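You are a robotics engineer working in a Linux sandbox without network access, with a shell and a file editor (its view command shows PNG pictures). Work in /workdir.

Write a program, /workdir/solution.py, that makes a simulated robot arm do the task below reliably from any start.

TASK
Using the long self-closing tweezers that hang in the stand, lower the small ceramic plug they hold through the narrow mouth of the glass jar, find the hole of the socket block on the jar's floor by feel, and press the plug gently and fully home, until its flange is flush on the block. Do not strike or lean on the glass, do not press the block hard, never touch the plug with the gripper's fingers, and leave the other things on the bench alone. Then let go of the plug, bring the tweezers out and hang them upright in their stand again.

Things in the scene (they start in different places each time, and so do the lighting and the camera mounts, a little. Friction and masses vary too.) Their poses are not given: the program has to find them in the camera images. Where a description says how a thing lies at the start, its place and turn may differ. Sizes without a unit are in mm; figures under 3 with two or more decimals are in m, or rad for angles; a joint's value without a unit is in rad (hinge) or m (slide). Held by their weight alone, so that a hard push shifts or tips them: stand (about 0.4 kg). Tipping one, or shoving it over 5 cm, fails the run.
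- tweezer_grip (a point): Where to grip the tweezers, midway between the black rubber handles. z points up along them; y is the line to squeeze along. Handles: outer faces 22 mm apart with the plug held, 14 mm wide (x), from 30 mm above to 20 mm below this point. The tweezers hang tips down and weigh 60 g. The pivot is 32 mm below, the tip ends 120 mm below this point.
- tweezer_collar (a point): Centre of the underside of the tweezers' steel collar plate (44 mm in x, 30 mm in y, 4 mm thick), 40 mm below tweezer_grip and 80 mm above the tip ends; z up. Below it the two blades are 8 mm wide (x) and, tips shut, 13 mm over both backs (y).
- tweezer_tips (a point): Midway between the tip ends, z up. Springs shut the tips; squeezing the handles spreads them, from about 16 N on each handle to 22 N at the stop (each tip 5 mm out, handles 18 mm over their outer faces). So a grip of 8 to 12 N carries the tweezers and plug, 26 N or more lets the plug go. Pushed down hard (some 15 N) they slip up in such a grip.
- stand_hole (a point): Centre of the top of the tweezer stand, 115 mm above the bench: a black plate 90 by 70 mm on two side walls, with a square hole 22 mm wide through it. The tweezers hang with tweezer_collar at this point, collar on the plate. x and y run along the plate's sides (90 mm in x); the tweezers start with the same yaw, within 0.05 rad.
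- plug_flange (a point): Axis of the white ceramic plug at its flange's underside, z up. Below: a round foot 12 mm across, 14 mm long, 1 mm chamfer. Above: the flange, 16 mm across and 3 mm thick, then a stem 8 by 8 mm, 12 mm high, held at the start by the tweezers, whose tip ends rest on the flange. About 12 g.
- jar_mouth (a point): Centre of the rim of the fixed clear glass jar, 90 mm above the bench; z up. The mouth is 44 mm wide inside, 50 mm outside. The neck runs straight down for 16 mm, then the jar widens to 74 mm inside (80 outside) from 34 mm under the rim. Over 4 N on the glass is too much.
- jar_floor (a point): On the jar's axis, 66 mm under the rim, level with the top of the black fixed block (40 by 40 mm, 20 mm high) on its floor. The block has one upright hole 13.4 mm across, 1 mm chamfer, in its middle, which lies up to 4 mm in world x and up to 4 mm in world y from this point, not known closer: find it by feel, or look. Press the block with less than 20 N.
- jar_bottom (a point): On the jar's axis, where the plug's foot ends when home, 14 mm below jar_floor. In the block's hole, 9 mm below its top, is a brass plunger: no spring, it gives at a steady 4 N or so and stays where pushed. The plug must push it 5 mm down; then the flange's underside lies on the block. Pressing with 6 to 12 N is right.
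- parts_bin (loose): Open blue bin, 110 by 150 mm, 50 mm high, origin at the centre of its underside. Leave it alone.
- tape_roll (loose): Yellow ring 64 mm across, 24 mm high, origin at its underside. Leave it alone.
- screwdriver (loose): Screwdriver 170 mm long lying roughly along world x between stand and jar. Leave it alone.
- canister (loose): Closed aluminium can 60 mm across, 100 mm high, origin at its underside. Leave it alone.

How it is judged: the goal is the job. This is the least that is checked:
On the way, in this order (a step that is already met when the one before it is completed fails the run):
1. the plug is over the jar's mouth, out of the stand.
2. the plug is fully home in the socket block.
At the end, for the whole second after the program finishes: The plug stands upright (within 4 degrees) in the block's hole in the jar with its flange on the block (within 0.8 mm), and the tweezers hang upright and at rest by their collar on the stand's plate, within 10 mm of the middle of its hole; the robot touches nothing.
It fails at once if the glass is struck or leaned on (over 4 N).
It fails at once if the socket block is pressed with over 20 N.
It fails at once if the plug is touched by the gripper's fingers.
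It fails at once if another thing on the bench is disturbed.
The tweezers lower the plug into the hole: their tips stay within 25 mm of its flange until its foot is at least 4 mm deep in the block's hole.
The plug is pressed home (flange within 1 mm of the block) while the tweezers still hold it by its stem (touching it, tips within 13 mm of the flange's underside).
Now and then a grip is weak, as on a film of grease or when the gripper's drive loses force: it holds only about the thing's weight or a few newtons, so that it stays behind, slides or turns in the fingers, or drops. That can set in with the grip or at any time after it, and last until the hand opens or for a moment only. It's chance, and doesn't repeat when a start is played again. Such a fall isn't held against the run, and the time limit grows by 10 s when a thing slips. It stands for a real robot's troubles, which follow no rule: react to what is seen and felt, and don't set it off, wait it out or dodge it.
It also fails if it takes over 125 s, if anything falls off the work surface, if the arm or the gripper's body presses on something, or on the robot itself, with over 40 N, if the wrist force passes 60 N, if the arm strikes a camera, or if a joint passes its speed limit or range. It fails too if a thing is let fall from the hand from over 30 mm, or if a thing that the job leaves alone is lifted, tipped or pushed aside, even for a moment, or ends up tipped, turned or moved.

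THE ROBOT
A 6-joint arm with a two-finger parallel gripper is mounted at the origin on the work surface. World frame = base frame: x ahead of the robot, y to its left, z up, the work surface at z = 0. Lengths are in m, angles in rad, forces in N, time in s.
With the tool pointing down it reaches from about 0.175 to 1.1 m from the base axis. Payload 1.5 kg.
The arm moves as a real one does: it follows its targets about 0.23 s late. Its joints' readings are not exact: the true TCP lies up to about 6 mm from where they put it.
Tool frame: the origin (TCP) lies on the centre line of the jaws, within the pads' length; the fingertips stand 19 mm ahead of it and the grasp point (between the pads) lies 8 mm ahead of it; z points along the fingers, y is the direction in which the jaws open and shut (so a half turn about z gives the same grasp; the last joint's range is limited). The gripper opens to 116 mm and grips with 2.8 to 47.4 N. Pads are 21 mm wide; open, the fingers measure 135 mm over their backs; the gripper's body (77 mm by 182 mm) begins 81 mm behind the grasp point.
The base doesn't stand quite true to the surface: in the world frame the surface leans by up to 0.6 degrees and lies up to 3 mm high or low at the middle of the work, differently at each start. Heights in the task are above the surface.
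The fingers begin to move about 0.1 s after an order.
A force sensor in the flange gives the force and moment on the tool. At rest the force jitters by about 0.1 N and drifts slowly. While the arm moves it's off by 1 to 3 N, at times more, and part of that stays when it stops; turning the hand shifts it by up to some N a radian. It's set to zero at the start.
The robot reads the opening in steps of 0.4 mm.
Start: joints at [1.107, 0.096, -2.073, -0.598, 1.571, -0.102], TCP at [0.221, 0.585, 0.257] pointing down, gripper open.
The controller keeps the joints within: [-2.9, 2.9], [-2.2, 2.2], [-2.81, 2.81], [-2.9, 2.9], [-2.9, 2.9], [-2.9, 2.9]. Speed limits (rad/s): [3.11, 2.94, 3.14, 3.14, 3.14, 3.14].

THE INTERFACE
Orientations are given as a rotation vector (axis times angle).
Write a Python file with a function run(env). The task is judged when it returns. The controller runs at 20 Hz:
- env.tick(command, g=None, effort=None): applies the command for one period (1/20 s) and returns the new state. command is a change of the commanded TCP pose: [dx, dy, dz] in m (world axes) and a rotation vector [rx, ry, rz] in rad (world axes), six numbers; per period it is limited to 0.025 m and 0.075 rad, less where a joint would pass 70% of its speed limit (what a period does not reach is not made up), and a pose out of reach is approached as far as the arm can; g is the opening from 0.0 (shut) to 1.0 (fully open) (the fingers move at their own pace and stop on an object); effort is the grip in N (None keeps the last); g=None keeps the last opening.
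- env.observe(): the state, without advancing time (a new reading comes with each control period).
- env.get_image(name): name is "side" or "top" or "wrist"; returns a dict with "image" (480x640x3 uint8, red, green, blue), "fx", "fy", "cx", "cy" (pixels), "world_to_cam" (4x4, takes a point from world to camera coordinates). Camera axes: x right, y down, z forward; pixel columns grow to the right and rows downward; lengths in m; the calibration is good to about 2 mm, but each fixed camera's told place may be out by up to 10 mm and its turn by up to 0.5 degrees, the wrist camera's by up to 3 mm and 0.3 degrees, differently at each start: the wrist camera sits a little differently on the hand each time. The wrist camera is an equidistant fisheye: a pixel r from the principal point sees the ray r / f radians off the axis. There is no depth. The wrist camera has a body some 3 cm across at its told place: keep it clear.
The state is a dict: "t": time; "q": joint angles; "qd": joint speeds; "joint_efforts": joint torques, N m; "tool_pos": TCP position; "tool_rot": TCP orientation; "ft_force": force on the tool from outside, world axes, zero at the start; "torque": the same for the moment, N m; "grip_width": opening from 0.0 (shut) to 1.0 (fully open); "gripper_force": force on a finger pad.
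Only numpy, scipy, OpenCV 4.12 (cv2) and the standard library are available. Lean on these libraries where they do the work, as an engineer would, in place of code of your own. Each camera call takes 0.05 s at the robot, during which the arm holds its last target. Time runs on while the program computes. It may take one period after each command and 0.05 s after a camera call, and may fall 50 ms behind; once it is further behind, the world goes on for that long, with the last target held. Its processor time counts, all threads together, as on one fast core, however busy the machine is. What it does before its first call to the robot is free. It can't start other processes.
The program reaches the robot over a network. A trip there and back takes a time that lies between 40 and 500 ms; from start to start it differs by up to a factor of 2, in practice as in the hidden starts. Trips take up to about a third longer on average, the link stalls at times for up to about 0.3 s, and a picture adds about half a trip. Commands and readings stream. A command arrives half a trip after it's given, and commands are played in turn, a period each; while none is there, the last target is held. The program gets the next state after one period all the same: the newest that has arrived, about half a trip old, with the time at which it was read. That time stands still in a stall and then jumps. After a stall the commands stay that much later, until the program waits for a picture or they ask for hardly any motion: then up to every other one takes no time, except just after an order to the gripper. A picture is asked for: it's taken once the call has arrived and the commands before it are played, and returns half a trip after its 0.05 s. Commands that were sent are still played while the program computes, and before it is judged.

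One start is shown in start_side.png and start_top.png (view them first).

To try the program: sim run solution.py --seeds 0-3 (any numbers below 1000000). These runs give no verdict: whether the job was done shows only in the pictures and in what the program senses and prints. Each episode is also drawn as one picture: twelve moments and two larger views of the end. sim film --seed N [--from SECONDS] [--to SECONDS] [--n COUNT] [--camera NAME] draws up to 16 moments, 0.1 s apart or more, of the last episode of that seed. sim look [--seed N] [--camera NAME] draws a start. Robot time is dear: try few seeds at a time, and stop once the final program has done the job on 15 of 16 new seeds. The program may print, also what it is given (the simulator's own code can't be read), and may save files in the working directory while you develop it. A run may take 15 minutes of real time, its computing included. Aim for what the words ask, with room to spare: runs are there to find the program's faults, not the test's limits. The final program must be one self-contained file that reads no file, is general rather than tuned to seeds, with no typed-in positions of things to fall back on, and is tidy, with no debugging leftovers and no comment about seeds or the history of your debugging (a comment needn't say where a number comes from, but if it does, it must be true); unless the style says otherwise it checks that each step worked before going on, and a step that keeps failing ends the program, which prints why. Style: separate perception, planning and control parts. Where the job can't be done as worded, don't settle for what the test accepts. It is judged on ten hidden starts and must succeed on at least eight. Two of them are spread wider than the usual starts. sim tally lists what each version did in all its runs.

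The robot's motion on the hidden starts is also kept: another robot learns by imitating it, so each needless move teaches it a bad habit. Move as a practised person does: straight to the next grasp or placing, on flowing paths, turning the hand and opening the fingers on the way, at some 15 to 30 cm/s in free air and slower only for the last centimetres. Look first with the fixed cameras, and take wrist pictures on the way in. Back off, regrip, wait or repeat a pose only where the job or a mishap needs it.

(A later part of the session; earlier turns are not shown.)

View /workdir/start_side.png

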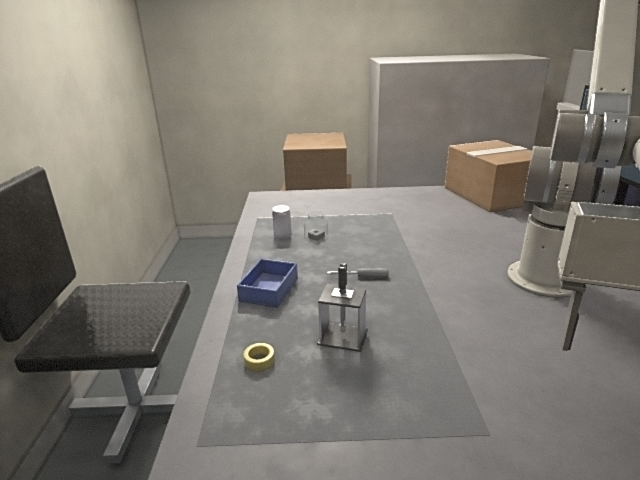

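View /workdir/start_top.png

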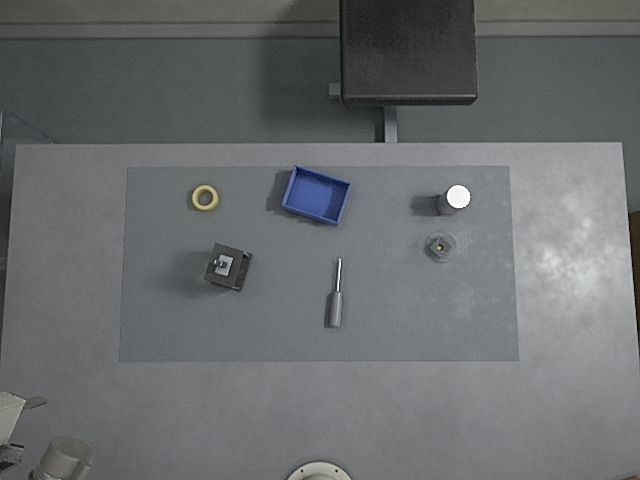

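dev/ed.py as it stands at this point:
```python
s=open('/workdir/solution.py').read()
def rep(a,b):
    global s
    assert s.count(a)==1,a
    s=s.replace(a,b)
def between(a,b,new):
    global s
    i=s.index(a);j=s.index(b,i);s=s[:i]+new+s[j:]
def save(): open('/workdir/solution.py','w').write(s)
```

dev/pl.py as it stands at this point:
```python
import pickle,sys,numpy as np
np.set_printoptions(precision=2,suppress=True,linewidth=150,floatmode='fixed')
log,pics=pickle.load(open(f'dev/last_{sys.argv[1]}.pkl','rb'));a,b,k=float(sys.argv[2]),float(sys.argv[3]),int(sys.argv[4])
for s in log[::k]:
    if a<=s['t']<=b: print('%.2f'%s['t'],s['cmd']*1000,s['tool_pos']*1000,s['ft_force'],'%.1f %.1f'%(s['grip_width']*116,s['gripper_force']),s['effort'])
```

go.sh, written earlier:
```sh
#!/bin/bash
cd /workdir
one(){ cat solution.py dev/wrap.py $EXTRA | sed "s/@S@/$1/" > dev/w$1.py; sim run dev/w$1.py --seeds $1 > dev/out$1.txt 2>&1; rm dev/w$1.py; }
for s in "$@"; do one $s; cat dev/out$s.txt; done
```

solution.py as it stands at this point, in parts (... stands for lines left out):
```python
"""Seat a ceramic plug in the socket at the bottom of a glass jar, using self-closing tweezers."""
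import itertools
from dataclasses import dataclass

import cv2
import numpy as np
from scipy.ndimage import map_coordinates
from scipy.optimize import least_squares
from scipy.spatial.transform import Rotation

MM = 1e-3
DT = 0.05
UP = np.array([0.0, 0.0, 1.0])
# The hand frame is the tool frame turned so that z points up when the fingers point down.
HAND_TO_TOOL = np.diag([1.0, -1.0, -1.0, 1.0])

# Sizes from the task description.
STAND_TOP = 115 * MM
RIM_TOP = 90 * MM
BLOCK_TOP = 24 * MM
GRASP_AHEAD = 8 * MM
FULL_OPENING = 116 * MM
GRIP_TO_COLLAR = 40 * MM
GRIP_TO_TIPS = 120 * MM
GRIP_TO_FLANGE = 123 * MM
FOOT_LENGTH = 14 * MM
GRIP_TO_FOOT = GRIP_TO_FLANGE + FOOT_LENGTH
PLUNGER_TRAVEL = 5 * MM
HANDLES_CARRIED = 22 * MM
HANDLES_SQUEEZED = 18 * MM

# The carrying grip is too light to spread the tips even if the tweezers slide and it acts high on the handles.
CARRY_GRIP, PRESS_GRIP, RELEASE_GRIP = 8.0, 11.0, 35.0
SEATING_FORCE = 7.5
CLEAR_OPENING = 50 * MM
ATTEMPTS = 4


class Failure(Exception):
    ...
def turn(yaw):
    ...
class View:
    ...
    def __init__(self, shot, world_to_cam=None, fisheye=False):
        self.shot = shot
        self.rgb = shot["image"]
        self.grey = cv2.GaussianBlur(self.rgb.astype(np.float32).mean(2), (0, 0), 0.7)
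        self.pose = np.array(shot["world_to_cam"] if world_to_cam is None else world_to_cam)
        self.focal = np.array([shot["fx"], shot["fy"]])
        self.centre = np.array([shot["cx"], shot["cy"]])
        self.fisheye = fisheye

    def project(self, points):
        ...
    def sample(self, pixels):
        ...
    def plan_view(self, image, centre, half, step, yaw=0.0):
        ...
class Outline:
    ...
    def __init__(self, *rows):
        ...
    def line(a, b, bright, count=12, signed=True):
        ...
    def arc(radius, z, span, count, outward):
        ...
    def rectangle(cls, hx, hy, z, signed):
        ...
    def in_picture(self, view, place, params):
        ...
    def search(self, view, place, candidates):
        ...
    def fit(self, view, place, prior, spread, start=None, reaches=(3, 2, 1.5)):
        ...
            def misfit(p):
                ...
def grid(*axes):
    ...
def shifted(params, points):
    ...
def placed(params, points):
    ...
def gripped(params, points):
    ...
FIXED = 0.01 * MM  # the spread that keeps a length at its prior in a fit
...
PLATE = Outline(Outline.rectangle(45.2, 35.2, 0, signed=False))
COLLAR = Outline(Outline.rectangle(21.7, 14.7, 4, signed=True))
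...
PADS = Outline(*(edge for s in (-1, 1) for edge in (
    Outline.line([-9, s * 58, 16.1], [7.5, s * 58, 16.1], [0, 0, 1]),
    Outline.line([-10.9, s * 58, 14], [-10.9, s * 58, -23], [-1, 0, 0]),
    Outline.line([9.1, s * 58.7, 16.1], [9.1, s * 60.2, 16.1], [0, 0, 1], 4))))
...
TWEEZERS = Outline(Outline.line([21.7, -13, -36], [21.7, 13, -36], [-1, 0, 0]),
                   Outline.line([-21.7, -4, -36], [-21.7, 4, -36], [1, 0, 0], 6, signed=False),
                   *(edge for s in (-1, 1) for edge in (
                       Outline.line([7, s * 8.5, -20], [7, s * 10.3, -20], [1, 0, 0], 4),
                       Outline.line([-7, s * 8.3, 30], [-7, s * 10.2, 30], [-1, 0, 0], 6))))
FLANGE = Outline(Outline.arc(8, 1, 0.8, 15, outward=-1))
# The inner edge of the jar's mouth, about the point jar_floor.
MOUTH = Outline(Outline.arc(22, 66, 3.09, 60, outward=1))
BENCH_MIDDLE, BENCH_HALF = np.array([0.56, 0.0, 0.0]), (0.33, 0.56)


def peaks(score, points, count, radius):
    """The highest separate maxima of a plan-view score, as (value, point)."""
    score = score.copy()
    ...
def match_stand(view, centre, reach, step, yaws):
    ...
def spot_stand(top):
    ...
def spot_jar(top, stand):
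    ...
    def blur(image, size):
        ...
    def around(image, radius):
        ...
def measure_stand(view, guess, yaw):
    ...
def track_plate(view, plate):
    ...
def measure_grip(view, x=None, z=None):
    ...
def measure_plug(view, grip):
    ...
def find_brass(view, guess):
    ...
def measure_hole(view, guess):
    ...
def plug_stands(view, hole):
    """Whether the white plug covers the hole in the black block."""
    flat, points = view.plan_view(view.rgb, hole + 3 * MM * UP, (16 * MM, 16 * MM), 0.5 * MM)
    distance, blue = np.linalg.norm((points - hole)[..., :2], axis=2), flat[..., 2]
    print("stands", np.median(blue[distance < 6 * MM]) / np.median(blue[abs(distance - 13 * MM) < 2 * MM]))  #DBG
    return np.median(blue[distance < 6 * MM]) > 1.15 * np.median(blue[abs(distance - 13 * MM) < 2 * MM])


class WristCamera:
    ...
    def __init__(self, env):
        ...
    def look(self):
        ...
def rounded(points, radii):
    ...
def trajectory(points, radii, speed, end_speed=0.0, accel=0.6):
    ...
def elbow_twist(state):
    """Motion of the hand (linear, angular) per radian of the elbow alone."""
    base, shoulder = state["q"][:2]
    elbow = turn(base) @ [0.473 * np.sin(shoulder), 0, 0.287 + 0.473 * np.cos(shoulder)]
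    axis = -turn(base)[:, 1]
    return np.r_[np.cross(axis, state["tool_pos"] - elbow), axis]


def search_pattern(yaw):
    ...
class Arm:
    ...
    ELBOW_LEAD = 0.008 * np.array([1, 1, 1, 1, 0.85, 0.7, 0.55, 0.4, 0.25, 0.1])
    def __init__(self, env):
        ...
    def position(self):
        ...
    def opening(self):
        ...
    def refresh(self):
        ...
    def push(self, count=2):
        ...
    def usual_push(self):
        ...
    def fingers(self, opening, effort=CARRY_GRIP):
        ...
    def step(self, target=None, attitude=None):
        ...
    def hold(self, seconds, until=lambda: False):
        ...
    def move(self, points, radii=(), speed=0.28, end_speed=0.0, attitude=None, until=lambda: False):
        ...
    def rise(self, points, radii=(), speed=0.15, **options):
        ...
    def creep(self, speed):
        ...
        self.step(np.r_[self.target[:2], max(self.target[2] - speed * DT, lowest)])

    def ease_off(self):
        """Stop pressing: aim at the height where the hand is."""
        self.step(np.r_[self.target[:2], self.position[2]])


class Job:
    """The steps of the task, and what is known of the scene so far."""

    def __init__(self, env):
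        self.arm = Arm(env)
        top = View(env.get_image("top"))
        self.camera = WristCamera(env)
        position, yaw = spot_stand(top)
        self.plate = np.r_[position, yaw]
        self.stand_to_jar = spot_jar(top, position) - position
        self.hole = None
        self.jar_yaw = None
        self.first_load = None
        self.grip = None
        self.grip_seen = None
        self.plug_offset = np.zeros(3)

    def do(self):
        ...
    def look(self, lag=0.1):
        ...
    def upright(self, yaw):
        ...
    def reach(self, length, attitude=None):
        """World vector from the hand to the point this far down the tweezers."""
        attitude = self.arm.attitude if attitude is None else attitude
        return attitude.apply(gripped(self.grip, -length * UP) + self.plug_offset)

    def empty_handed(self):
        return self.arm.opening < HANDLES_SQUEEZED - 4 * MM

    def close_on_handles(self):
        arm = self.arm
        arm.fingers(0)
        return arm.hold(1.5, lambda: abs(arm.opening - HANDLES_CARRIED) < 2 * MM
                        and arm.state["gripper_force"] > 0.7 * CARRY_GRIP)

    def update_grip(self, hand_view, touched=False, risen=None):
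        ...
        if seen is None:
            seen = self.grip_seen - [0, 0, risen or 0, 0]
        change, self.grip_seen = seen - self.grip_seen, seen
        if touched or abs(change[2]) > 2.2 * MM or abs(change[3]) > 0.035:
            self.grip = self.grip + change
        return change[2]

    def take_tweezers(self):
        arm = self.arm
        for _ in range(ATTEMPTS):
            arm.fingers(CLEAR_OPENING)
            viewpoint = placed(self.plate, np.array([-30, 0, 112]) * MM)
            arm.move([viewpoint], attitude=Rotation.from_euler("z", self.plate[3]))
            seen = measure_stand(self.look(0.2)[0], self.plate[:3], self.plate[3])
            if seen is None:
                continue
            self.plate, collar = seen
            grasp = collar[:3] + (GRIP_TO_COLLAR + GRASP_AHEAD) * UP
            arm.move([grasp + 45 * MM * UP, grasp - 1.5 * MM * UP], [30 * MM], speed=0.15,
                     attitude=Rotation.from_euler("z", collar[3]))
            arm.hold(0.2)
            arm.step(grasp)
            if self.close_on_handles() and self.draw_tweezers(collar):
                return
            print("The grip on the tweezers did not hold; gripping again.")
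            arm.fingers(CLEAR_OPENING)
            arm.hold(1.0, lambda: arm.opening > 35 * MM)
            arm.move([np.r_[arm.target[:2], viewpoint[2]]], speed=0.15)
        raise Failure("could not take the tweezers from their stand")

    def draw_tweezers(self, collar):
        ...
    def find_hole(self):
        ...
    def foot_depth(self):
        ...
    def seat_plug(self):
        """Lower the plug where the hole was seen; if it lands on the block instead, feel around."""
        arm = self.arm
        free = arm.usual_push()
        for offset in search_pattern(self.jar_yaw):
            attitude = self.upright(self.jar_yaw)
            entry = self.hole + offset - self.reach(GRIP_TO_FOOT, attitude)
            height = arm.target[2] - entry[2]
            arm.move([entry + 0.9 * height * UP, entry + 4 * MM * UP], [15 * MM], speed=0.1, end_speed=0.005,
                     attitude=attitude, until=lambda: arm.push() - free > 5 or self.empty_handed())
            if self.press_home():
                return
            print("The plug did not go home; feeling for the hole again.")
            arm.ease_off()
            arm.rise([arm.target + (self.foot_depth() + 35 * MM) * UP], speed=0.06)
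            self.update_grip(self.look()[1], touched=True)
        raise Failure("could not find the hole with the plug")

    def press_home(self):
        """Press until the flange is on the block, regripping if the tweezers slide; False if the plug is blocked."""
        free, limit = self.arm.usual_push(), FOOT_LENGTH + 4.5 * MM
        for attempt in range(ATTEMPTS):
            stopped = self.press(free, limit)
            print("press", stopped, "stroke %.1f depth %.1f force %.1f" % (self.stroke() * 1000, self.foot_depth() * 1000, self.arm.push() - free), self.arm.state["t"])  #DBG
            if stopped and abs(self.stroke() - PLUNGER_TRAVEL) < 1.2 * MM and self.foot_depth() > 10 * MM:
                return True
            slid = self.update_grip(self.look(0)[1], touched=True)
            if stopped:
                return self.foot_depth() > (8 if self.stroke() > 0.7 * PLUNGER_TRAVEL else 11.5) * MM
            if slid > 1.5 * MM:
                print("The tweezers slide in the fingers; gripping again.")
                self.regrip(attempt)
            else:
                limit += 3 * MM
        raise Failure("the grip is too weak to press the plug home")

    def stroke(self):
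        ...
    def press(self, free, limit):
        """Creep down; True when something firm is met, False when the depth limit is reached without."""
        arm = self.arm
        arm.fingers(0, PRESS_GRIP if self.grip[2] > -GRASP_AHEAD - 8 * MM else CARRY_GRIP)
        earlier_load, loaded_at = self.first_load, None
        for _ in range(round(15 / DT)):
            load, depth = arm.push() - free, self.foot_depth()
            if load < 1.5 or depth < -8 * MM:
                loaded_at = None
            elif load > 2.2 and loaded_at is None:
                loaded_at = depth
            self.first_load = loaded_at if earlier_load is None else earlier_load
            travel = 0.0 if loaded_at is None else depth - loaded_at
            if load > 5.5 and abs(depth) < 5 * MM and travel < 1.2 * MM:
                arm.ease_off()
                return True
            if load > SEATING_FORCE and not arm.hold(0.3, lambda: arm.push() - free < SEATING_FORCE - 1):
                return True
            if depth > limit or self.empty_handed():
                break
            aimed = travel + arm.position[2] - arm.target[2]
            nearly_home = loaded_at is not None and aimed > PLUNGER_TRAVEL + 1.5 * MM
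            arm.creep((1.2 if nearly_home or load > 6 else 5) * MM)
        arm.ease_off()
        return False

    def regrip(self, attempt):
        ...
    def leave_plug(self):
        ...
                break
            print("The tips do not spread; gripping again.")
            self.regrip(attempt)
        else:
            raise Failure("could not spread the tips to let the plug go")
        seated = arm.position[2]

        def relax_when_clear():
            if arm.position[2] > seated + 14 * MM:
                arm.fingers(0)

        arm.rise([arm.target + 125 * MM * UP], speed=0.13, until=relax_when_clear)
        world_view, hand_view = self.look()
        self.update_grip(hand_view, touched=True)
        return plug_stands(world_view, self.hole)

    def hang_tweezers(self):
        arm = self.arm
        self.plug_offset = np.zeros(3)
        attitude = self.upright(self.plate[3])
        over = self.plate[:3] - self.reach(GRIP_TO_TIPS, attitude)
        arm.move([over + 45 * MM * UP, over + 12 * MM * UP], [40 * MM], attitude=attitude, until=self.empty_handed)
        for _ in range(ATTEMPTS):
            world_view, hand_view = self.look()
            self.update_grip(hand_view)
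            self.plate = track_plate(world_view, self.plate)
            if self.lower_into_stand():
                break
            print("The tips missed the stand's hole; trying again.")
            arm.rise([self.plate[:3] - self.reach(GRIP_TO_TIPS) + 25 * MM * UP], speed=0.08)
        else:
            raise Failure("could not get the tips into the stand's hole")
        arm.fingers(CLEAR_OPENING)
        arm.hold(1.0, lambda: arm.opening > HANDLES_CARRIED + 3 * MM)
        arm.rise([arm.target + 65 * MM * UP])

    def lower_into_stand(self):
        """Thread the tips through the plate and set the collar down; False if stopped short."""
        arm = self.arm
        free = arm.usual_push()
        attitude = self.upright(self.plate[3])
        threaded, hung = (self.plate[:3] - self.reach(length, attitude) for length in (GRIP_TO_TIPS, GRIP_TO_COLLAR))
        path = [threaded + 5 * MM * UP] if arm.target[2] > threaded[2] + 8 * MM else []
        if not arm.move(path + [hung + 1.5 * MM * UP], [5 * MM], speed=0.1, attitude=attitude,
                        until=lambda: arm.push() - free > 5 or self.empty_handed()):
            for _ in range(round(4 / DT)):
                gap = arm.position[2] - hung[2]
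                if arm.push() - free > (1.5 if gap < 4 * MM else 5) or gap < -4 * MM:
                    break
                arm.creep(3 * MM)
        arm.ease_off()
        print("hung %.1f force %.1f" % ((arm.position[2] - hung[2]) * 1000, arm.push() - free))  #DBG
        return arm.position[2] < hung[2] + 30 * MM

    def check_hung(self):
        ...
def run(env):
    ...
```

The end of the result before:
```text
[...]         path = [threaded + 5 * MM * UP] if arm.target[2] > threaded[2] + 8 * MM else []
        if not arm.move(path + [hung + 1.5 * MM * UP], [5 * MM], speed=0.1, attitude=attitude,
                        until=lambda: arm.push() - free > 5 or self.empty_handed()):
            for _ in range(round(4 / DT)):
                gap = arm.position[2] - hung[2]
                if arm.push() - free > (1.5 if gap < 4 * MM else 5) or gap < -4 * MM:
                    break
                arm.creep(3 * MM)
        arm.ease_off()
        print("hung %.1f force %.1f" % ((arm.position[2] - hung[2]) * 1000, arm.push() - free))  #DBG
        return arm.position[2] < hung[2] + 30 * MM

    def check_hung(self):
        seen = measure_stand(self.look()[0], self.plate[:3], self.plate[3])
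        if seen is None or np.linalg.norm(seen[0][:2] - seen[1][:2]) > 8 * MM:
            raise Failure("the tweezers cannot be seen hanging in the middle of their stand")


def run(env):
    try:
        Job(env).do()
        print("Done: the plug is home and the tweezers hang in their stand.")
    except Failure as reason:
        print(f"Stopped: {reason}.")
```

```bash
cd /workdir/dev; python3 - <<'E'
from ed import *
rep("from dataclasses import dataclass\n","")
rep("        self.shot = shot\n","")
rep("RIM_TOP = 90 * MM\n","")
rep("BLOCK_TOP = 24 * MM\n","BLOCK_TOP = 24 * MM\nRIM_OVER_BLOCK = 66 * MM\n")
rep("Outline.arc(22, 66, 3.09","Outline.arc(22, RIM_OVER_BLOCK / MM, 3.09")
rep('''    def close_on_handles(self):
''','''    def grip_firmly(self):
        """Grip as hard as is possible without spreading the tips."""
        self.arm.fingers(0, PRESS_GRIP if self.grip[2] > -GRASP_AHEAD - 8 * MM else CARRY_GRIP)

    def close_on_handles(self):
''')
rep("        arm.fingers(0, PRESS_GRIP if self.grip[2] > -GRASP_AHEAD - 8 * MM else CARRY_GRIP)\n        earlier","        self.grip_firmly()\n        earlier")
rep("""        def relax_when_clear():
            if arm.position[2] > seated + 14 * MM:
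                arm.fingers(0)

        arm.rise([arm.target + 125 * MM * UP], speed=0.13, until=relax_when_clear)
""","""        def shut_tips_in_time():
            # The arm lags its target: the tips shut above the plug's stem and below the jar's neck.
            if arm.target[2] > seated + 62 * MM:
                self.grip_firmly()
            return False

        arm.rise([arm.target + 125 * MM * UP], speed=0.13, until=shut_tips_in_time)
""")
between("            height = arm.target[2] - entry[2]","            if self.press_home():",'''            height = 0.9 * (arm.target[2] - entry[2])
            if height > RIM_OVER_BLOCK - 20 * MM:
                height = max(height, RIM_OVER_BLOCK + 20 * MM)
            arm.move([entry + height * UP, entry + 4 * MM * UP], [15 * MM], speed=0.1, end_speed=0.005,
                     attitude=attitude, until=interrupted)
''')
rep("""        free = arm.usual_push()
        for offset in""","""        free = arm.usual_push()

        def interrupted():
            return self.empty_handed() or (self.foot_depth() > -30 * MM and arm.push() - free > 5)

        for offset in""")
rep("""            if self.lower_into_stand():
                break""","""            self.grip_firmly()
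            if self.lower_into_stand() or self.empty_handed():
                break""")
rep("""        arm.fingers(CLEAR_OPENING)
        arm.hold(1.0, lambda: arm.opening > HANDLES_CARRIED + 3 * MM)
        arm.rise""","""        if not self.empty_handed():
            arm.fingers(CLEAR_OPENING)
            if not arm.hold(1.5, lambda: arm.opening > HANDLES_CARRIED + 3 * MM):
                raise Failure("the fingers do not open")
        arm.rise""")
rep("gap < -4 * MM","gap < -6 * MM")
rep("class Job:","# ---------------------------------------------------------------------- task\n\nclass Job:")
between("        self.plate = np.r_[position, yaw]","    def do(",'''        self.plate = np.r_[position, yaw]
        self.stand_to_jar = spot_jar(top, position) - position
        self.hole = None
        self.jar_yaw = None
        self.first_load = None  # the foot's depth when it first met a lasting load
        self.grip = None  # best estimate of the tweezers in the hand, as parameters of gripped()
        self.grip_seen = None  # the same as the last picture showed it
        self.plug_offset = np.zeros(3)

''')
rep("    def take_tweezers(self):\n",'    def take_tweezers(self):\n        """Look at the stand on the way in, grip the handles and draw the tweezers out."""\n')
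rep("    def hang_tweezers(self):\n",'    def hang_tweezers(self):\n        """Carry the tweezers back, set them down in the stand and withdraw the hand."""\n')
rep("    elbow = turn(base) @ [0.473 * np.sin(shoulder), 0, 0.287 + 0.473 * np.cos(shoulder)]","    elbow = turn(base) @ [UPPER_ARM * np.sin(shoulder), 0, SHOULDER_HEIGHT + UPPER_ARM * np.cos(shoulder)]")
rep("# The carrying grip is","# The arm's build.\nSHOULDER_HEIGHT, UPPER_ARM = 287 * MM, 473 * MM\n\n# The carrying grip is")
rep("# Sizes from the task description.","# Sizes given in the task description, or following from it.")
rep('''    """Press until''' if False else '''        """Press until the flange is on the block, regripping if the tweezers slide; False if the plug is blocked."""''','''        """Press until the flange is on the block, regripping if the tweezers slide; False if the plug is blocked.

        Home is told by a firm stop one plunger stroke after the first load; anything else is checked by a picture.
        """''')
rep('''    print("stands", np.median(blue[distance < 6 * MM]) / np.median(blue[abs(distance - 13 * MM) < 2 * MM]))  #DBG\n''','')
save()
E
cd ..; f(){ sed "s/@MODE@/$1/;s/@N@/$3/" dev/fault.py > dev/fx.py; echo "== $1"; EXTRA=dev/fx.py dev/go.sh $2 | grep -v -e mount -e '1 run' -e printed -e hole; }; f slide 25 3; python3 dev/pl.py 25 17 23 2 | awk '$NF>30 || p-->0 {if($NF>30)p=8; print}'
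cp solution.py dev/dbg.py; grep -v '#DBG' dev/dbg.py > solution.py; awk 'length>120' solution.py; python3 -m pyflakes solution.py; sed -n 295,460p solution.py
```

```text
== slide
seed 25: ran (12.79 s, 0.14 s of it while the program computed)
  peaks (forces smoothed over 0.04 s; joint_speed as a share of its limit): {'wrist_N': 1.86, 'joint_speed': 0.28}
    stand [ 393.19 -185.92  120.29 -417.72] 1.0 [ 393.6  -185.42  120.29 -426.62] 0.88
    taken [-0.6   0.   -9.16  0.  ]
    grip [-0.6   0.   -9.25 -3.97] 0.79
    plug [ 0.32 -0.24 -0.  ] [  -0.28   -0.24 -132.2 ] 1.0
    FAULT on 10.3
    Stopped: the tweezers have dropped out of the hand.
seed 25 drawn, picture: /workdir/pics/film_44_25.png


def find_brass(view, guess):
    """Centre of the socket's hole at the guess's height, from the brass plunger seen in it, or None."""
    step = 0.4 * MM
    flat, points = view.plan_view(view.rgb, guess - 4.5 * MM * UP, (40 * MM, 40 * MM), step)
    warmth = cv2.GaussianBlur((flat[..., 0] - flat[..., 2]) / (flat.sum(2) + 30), (0, 0), 2)
    spot = cv2.GaussianBlur(warmth, (0, 0), 3 * MM / step) - cv2.GaussianBlur(warmth, (0, 0), 8 * MM / step)
    near = np.linalg.norm((points - guess)[..., :2], axis=2) < 25 * MM
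    _, _, _, (col, row) = cv2.minMaxLoc(spot, near.astype(np.uint8))
    distance = np.linalg.norm(points - points[row, col], axis=2)
    inside, outside = np.median(warmth[distance < 4 * MM]), np.median(warmth[abs(distance - 11 * MM) < 2 * MM])
    disc = (warmth > (inside + outside) / 2) & (distance < 10 * MM)
    radius = np.sqrt(disc.sum() / np.pi) * step
    if inside - outside < 0.03 or not 4 * MM < radius < 9 * MM:
        return None
    return points[disc].mean(0) + 4.5 * MM * UP


def measure_hole(view, guess):
    """Centre of the top of the socket's hole, or None. The size of the jar's mouth refines its height."""
    hole = find_brass(view, guess)
    if hole is None:
        return None
    start = MOUTH.search(view, shifted, hole + grid(*[np.arange(-8, 9)] * 2, [-8, -4, 0, 4, 8]) * MM)
    floor, on_edge = MOUTH.fit(view, shifted, hole, np.array([5, 5, 20]) * MM, start, (2, 1.5))
    return find_brass(view, floor) if on_edge.mean() > 0.6 else hole


def plug_stands(view, hole):
    """Whether the white plug covers the hole in the black block."""
    flat, points = view.plan_view(view.rgb, hole + 3 * MM * UP, (16 * MM, 16 * MM), 0.5 * MM)
    distance, blue = np.linalg.norm((points - hole)[..., :2], axis=2), flat[..., 2]
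    return np.median(blue[distance < 6 * MM]) > 1.15 * np.median(blue[abs(distance - 13 * MM) < 2 * MM])


class WristCamera:
    """Wrist pictures, with the mount corrected by where the open pads appear."""

    def __init__(self, env):
        self.env = env
        shot, state = env.get_image("wrist"), env.observe()
        tool = np.eye(4)
        tool[:3, :3], tool[:3, 3] = Rotation.from_rotvec(state["tool_rot"]).as_matrix(), state["tool_pos"]
        self.told_mount = shot["world_to_cam"] @ tool
        view = View(shot, self.told_mount, fisheye=True)
        start = PADS.search(view, shifted, grid(*[np.arange(-5, 5.1, 0.625)] * 2, [-4, -2, 0, 2, 4]) * MM)
        error, on_edge = PADS.fit(view, shifted, np.zeros(3), np.full(3, 3 * MM), start, (2, 1.5))
        self.mount = self.told_mount.copy()
        if on_edge.mean() > 0.5:
            self.mount[:3, 3] += self.mount[:3, :3] @ error

    def look(self):
        """One picture as two views: of the world and of the hand frame."""
        shot = self.env.get_image("wrist")
        world_to_cam = self.mount @ np.linalg.inv(self.told_mount) @ shot["world_to_cam"]
        return View(shot, world_to_cam, fisheye=True), View(shot, self.mount @ HAND_TO_TOOL, fisheye=True)


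# ------------------------------------------------------------------ planning

def rounded(points, radii):
    """A dense path along a polyline whose corners are cut by parabolas."""
    pieces = [points[:1]]
    s = np.linspace(0, 1, 20)[:, None]
    for before, corner, after, radius in zip(points, points[1:], points[2:], radii):
        entry, leave = (corner + (end - corner) * min(0.5, radius / (np.linalg.norm(end - corner) + 1e-9))
                        for end in (before, after))
        pieces.append((1 - s) ** 2 * entry + 2 * s * (1 - s) * corner + s ** 2 * leave)
    return np.vstack(pieces + [points[-1:]])


def trajectory(points, radii, speed, end_speed=0.0, accel=0.6):
    """Positions, one per period, and the share of the path done at each."""
    path = rounded(np.array(points), radii)
    along = np.r_[0, np.cumsum(np.linalg.norm(np.diff(path, axis=0), axis=1))]
    if along[-1] < 0.05 * MM:
        return path[-1:], np.ones(1)
    s, ds = np.linspace(0, along[-1], max(10, int(along[-1] / MM)), retstep=True)
    path = np.column_stack([np.interp(s, along, column) for column in path.T])
    bend = np.linalg.norm(np.gradient(np.gradient(path, ds, axis=0), ds, axis=0), axis=1)
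    limit = np.minimum(speed ** 2, accel / (bend + 1e-9))
    limit[0], limit[-1] = 0, end_speed ** 2
    v = np.sqrt((limit + 2 * accel * abs(s[:, None] - s)).min(1))
    t = np.r_[0, np.cumsum(2 * ds / (v[1:] + v[:-1]))]
    done = np.interp(np.linspace(0, t[-1], int(np.ceil(t[-1] / DT)) + 1)[1:], t, s)
    return np.column_stack([np.interp(done, s, column) for column in path.T]), done / s[-1]


def elbow_twist(state):
    """Motion of the hand (linear, angular) per radian of the elbow alone."""
    base, shoulder = state["q"][:2]
    elbow = turn(base) @ [UPPER_ARM * np.sin(shoulder), 0, SHOULDER_HEIGHT + UPPER_ARM * np.cos(shoulder)]
    axis = -turn(base)[:, 1]
    return np.r_[np.cross(axis, state["tool_pos"] - elbow), axis]


def search_pattern(yaw):
    """Offsets at which to feel for the hole: the place seen, a ring around it, then further in and out.

    All lie a little towards the base, as the descending arm runs outwards and a load pushes it further.
    """
    spots = [(0, 0)] + [(3.2, angle) for angle in (180, 0, 240, 120, 60, 300)] + [(6, 180), (6, 0)]
    return [turn(yaw) @ (radius * turn(np.radians(angle))[:, 0] - [0.6, 0, 0]) * MM for radius, angle in spots]


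# ------------------------------------------------------------------- control

class Arm:
    """Streams targets for a downward-pointing hand and keeps the latest readings."""

    # The elbow sticks when it reverses, which swerves the hand; a brief lead (rad) frees it.
    ELBOW_LEAD = 0.008 * np.array([1, 1, 1, 1, 0.85, 0.7, 0.55, 0.4, 0.25, 0.1])

    def __init__(self, env):
        self.env = env
        self.state = env.observe()
        self.target = self.position
        self.attitude = Rotation.from_rotvec(self.state["tool_rot"]) * Rotation.from_matrix(HAND_TO_TOOL[:3, :3])
        self.sent = self.target, self.attitude
        self.leads = []
        self.pushes = []
        self.order = (None, None)

    @property
    def position(self):
        return np.array(self.state["tool_pos"])

    @property
    def opening(self):
        return self.state["grip_width"] * FULL_OPENING

    def refresh(self):
        self.state = self.env.observe()

    def push(self, count=2):
        """Upward force on the hand, averaged over the last readings."""
        return np.mean(self.pushes[-count:])

    def usual_push(self):
        """The sensor's level over the last second, which must have been spent in free air."""
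        return np.median(self.pushes[-20:])

    def fingers(self, opening, effort=CARRY_GRIP):
        """Set the order that goes to the gripper with the next targets."""
        self.order = (opening / FULL_OPENING, effort)

    def step(self, target=None, attitude=None):
        self.target = self.target if target is None else np.array(target)
        self.attitude = self.attitude if attitude is None else attitude
        lead = self.leads.pop(0) if self.leads else np.zeros(6)
        position, attitude = self.target + lead[:3], Rotation.from_rotvec(lead[3:]) * self.attitude
        command = np.r_[position - self.sent[0], (attitude * self.sent[1].inv()).as_rotvec()]
        self.state = self.env.tick(command, *self.order)
        self.sent = position, attitude
        self.pushes.append(self.state["ft_force"][2])

    def hold(self, seconds, until=lambda: False):
        for _ in range(round(seconds / DT)):
            self.step()
            if until():
                return True
        return False

    def move(self, points, radii=(), speed=0.28, end_speed=0.0, attitude=None, until=lambda: False):
        """Follow a rounded path, turning on the way; True if until() cut it short."""
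```

```bash
cd /workdir; sed -i 's|return self.arm.opening < HANDLES_SQUEEZED - 4 \* MM|return self.arm.opening < HANDLES_SQUEEZED / 2|' solution.py dev/dbg.py; sim run solution.py --seeds 5000-5007
```

```text
seed 5000: ran (28.3 s, 0.25 s of it while the program computed)
  peaks (forces smoothed over 0.04 s; joint_speed as a share of its limit): {'wrist_N': 9.73, 'joint_speed': 0.21}
  printed:
    Done: the plug is home and the tweezers hang in their stand.
seed 5001: ran (31.21 s, 0.49 s of it while the program computed)
  peaks (forces smoothed over 0.04 s; joint_speed as a share of its limit): {'wrist_N': 10.15, 'joint_speed': 0.2}
  printed:
    Done: the plug is home and the tweezers hang in their stand.
seed 5002: ran (30.78 s, 0.23 s of it while the program computed)
  peaks (forces smoothed over 0.04 s; joint_speed as a share of its limit): {'wrist_N': 10.38, 'joint_speed': 0.24}
  printed:
    Done: the plug is home and the tweezers hang in their stand.
seed 5003: ran (34.11 s, 0.57 s of it while the program computed)
  peaks (forces smoothed over 0.04 s; joint_speed as a share of its limit): {'wrist_N': 10.13, 'joint_speed': 0.25}
  printed:
    Done: the plug is home and the tweezers hang in their stand.
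seed 5004: ran (29.76 s, 0.23 s of it while the program computed)
  peaks (forces smoothed over 0.04 s; joint_speed as a share of its limit): {'wrist_N': 10.56, 'joint_speed': 0.18}
  printed:
    Done: the plug is home and the tweezers hang in their stand.
seed 5005: ran (27.45 s, 0.24 s of it while the program computed)
  peaks (forces smoothed over 0.04 s; joint_speed as a share of its limit): {'wrist_N': 10.05, 'joint_speed': 0.17}
  printed:
    Done: the plug is home and the tweezers hang in their stand.
seed 5006: ran (29.67 s, 0.24 s of it while the program computed)
  peaks (forces smoothed over 0.04 s; joint_speed as a share of its limit): {'wrist_N': 9.81, 'joint_speed': 0.18}
  printed:
    Done: the plug is home and the tweezers hang in their stand.
seed 5007: ran (32.27 s, 0.25 s of it while the program computed)
  peaks (forces smoothed over 0.04 s; joint_speed as a share of its limit): {'wrist_N': 10.04, 'joint_speed': 0.2}
  printed:
    Done: the plug is home and the tweezers hang in their stand.
seed 5000 drawn, picture: /workdir/pics/film_52_5000.png
seed 5001 drawn, picture: /workdir/pics/film_52_5001.png
seed 5002 drawn, picture: /workdir/pics/film_52_5002.png
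seed 5003 drawn, picture: /workdir/pics/film_52_5003.png
seed 5004 drawn, picture: /workdir/pics/film_52_5004.png
seed 5005 drawn, picture: /workdir/pics/film_52_5005.png
seed 5006 drawn, picture: /workdir/pics/film_52_5006.png
seed 5007 drawn, picture: /workdir/pics/film_52_5007.png
8 run
```

```bash
cd /workdir; sim run solution.py --seeds 5008-5015 | grep -v -e drawn -e printed; python3 - <<'E'
import cv2,numpy as np,glob
F=sorted(glob.glob('pics/film_*_50[01]?.png'),key=lambda f:f[-8:])
T=[]
for f in F:
    im=cv2.imread(f);a=im[675:1125];t=np.hstack([cv2.resize(a[150:310,240:370],(195,240)),cv2.resize(a[130:330,670:1130],(552,240))]);cv2.putText(t,f[-8:-4],(3,18),0,.6,(0,0,255),2);T.append(t)
cv2.imwrite('dev/o.png',np.vstack([np.hstack(T[i:i+2]) for i in range(0,16,2)]))
E
sim tally | tail -4
```

View /workdir/dev/o.png

```text
seed 5008: ran (28.63 s, 0.18 s of it while the program computed)
  peaks (forces smoothed over 0.04 s; joint_speed as a share of its limit): {'wrist_N': 9.32, 'joint_speed': 0.2}
    Done: the plug is home and the tweezers hang in their stand.
seed 5009: ran (27.77 s, 0.23 s of it while the program computed)
  peaks (forces smoothed over 0.04 s; joint_speed as a share of its limit): {'wrist_N': 9.55, 'joint_speed': 0.17}
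    Done: the plug is home and the tweezers hang in their stand.
seed 5010: ran (28.5 s, 0.27 s of it while the program computed)
  peaks (forces smoothed over 0.04 s; joint_speed as a share of its limit): {'wrist_N': 9.13, 'joint_speed': 0.27}
    Done: the plug is home and the tweezers hang in their stand.
seed 5011: ran (28.81 s, 0.25 s of it while the program computed)
  peaks (forces smoothed over 0.04 s; joint_speed as a share of its limit): {'wrist_N': 9.73, 'joint_speed': 0.21}
    Done: the plug is home and the tweezers hang in their stand.
seed 5012: ran (27.55 s, 0.2 s of it while the program computed)
  peaks (forces smoothed over 0.04 s; joint_speed as a share of its limit): {'wrist_N': 9.53, 'joint_speed': 0.21}
    Done: the plug is home and the tweezers hang in their stand.
seed 5013: ran (28.13 s, 0.42 s of it while the program computed)
  peaks (forces smoothed over 0.04 s; joint_speed as a share of its limit): {'wrist_N': 9.87, 'joint_speed': 0.22}
    Done: the plug is home and the tweezers hang in their stand.
seed 5014: ran (29.93 s, 0.24 s of it while the program computed)
  peaks (forces smoothed over 0.04 s; joint_speed as a share of its limit): {'wrist_N': 9.33, 'joint_speed': 0.24}
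    Done: the plug is home and the tweezers hang in their stand.
seed 5015: ran (30.92 s, 0.19 s of it while the program computed)
  peaks (forces smoothed over 0.04 s; joint_speed as a share of its limit): {'wrist_N': 10.19, 'joint_speed': 0.2}
    Done: the plug is home and the tweezers hang in their stand.
8 run
version 31, dev/w24.py: 1 runs, on seeds 24; peak wrist force 9 N, highest fall 1 mm, largest shift of a thing to be left alone 0 mm
version 32, dev/w22.py: 1 runs, on seeds 22; peak wrist force 3 N, highest fall 50 mm, largest shift of a thing to be left alone 0 mm
version 33, dev/w25.py: 1 runs, on seeds 25; peak wrist force 2 N, highest fall 110 mm, largest shift of a thing to be left alone 0 mm
version 34, solution.py as it stands: 16 runs, on seeds 5000-5015; peak wrist force 11 N, highest fall 1 mm, largest shift of a thing to be left alone 0 mm
```

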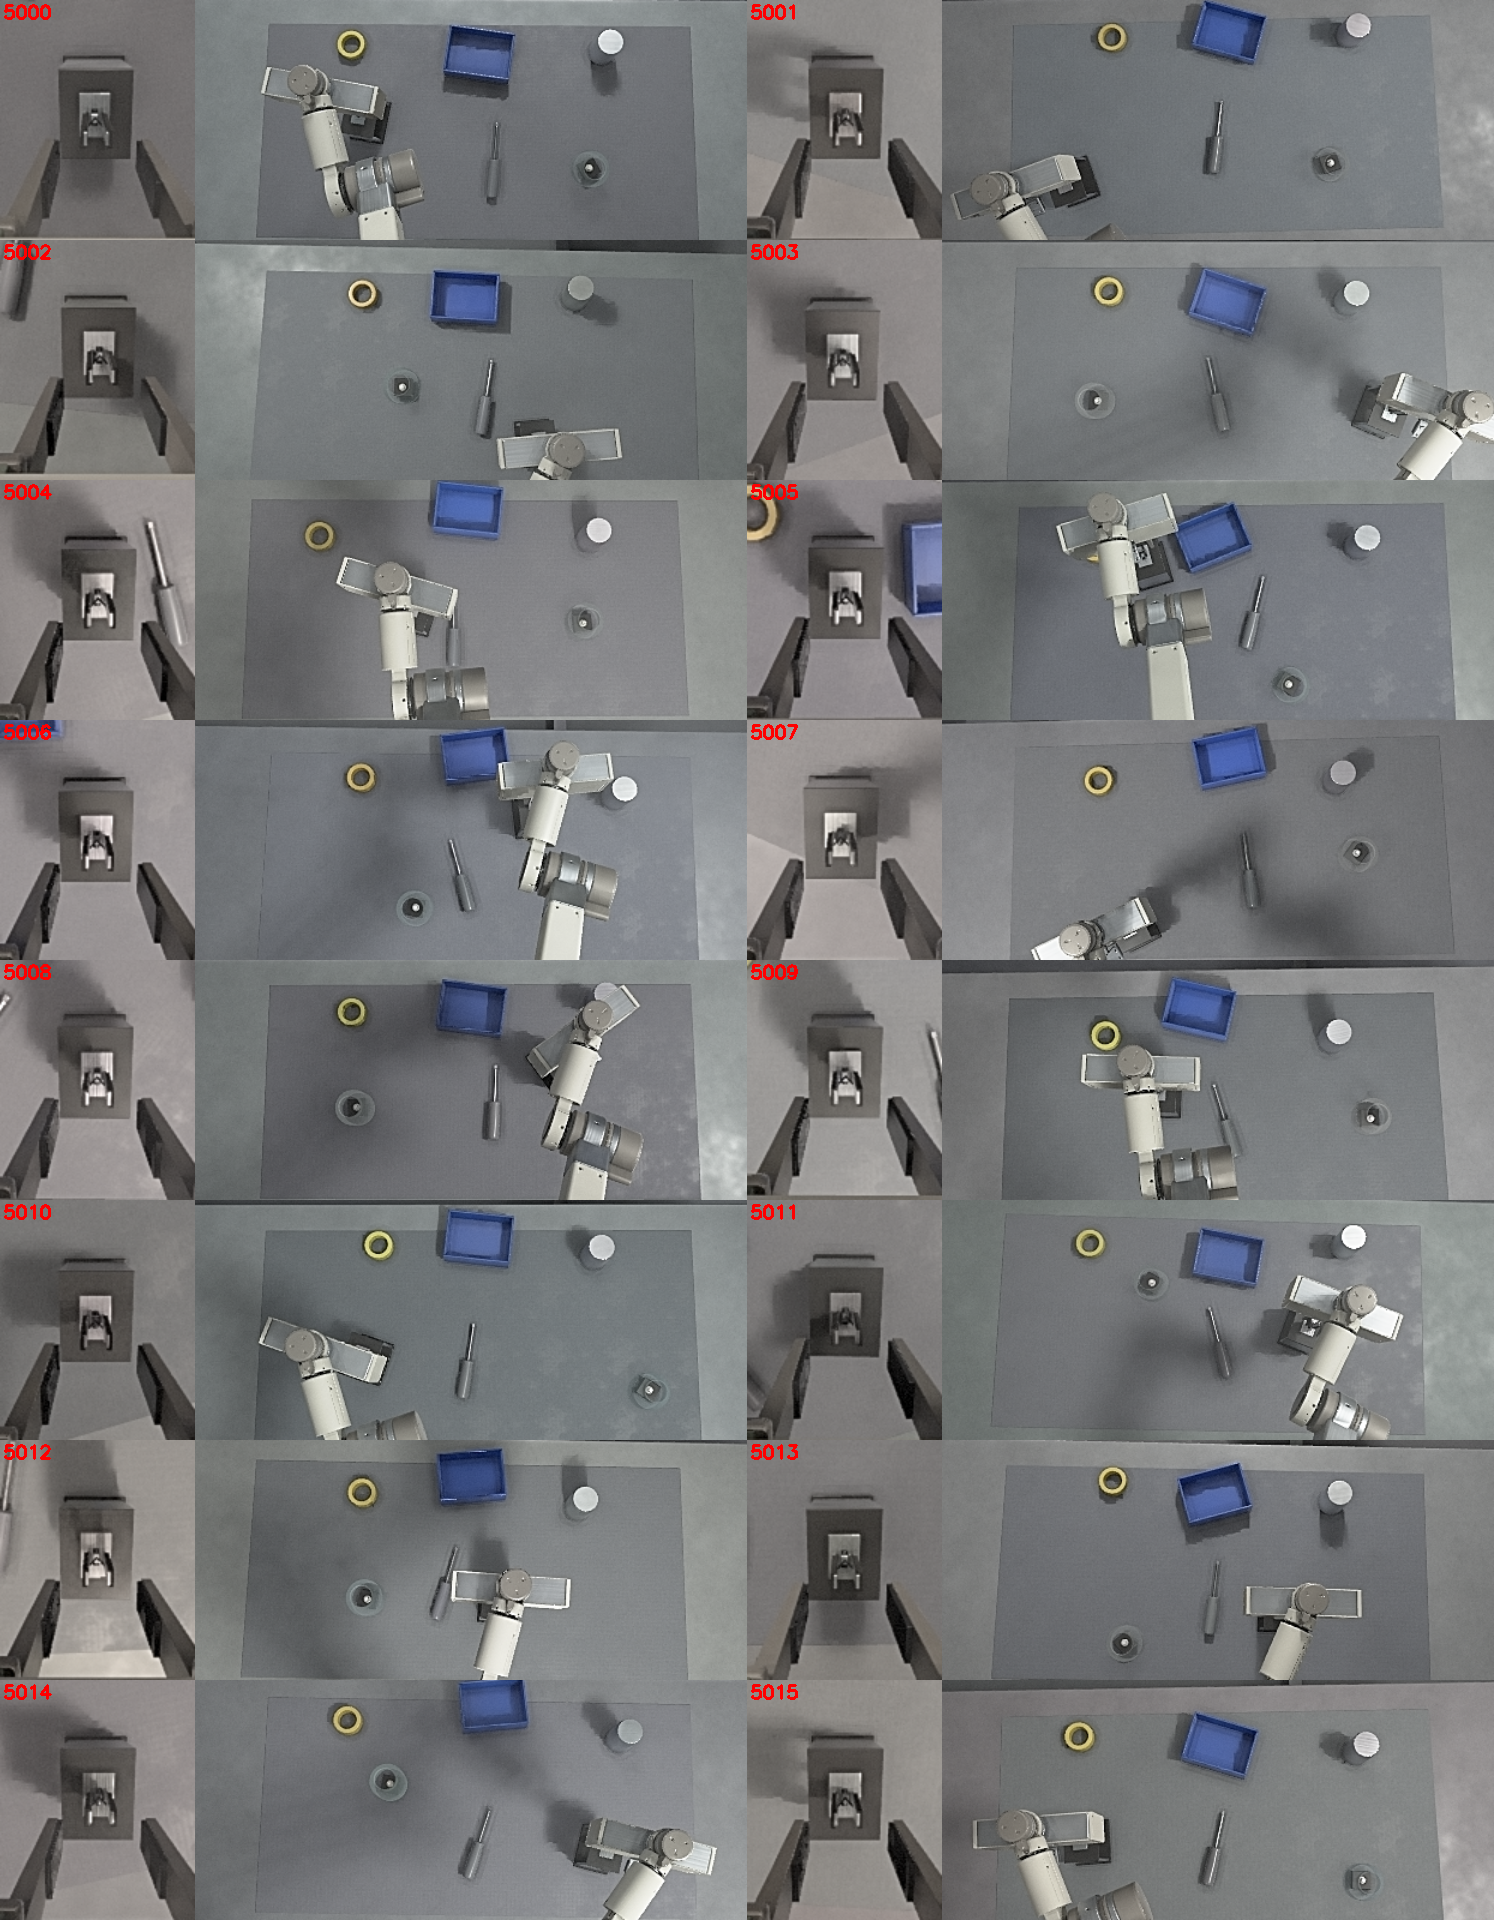

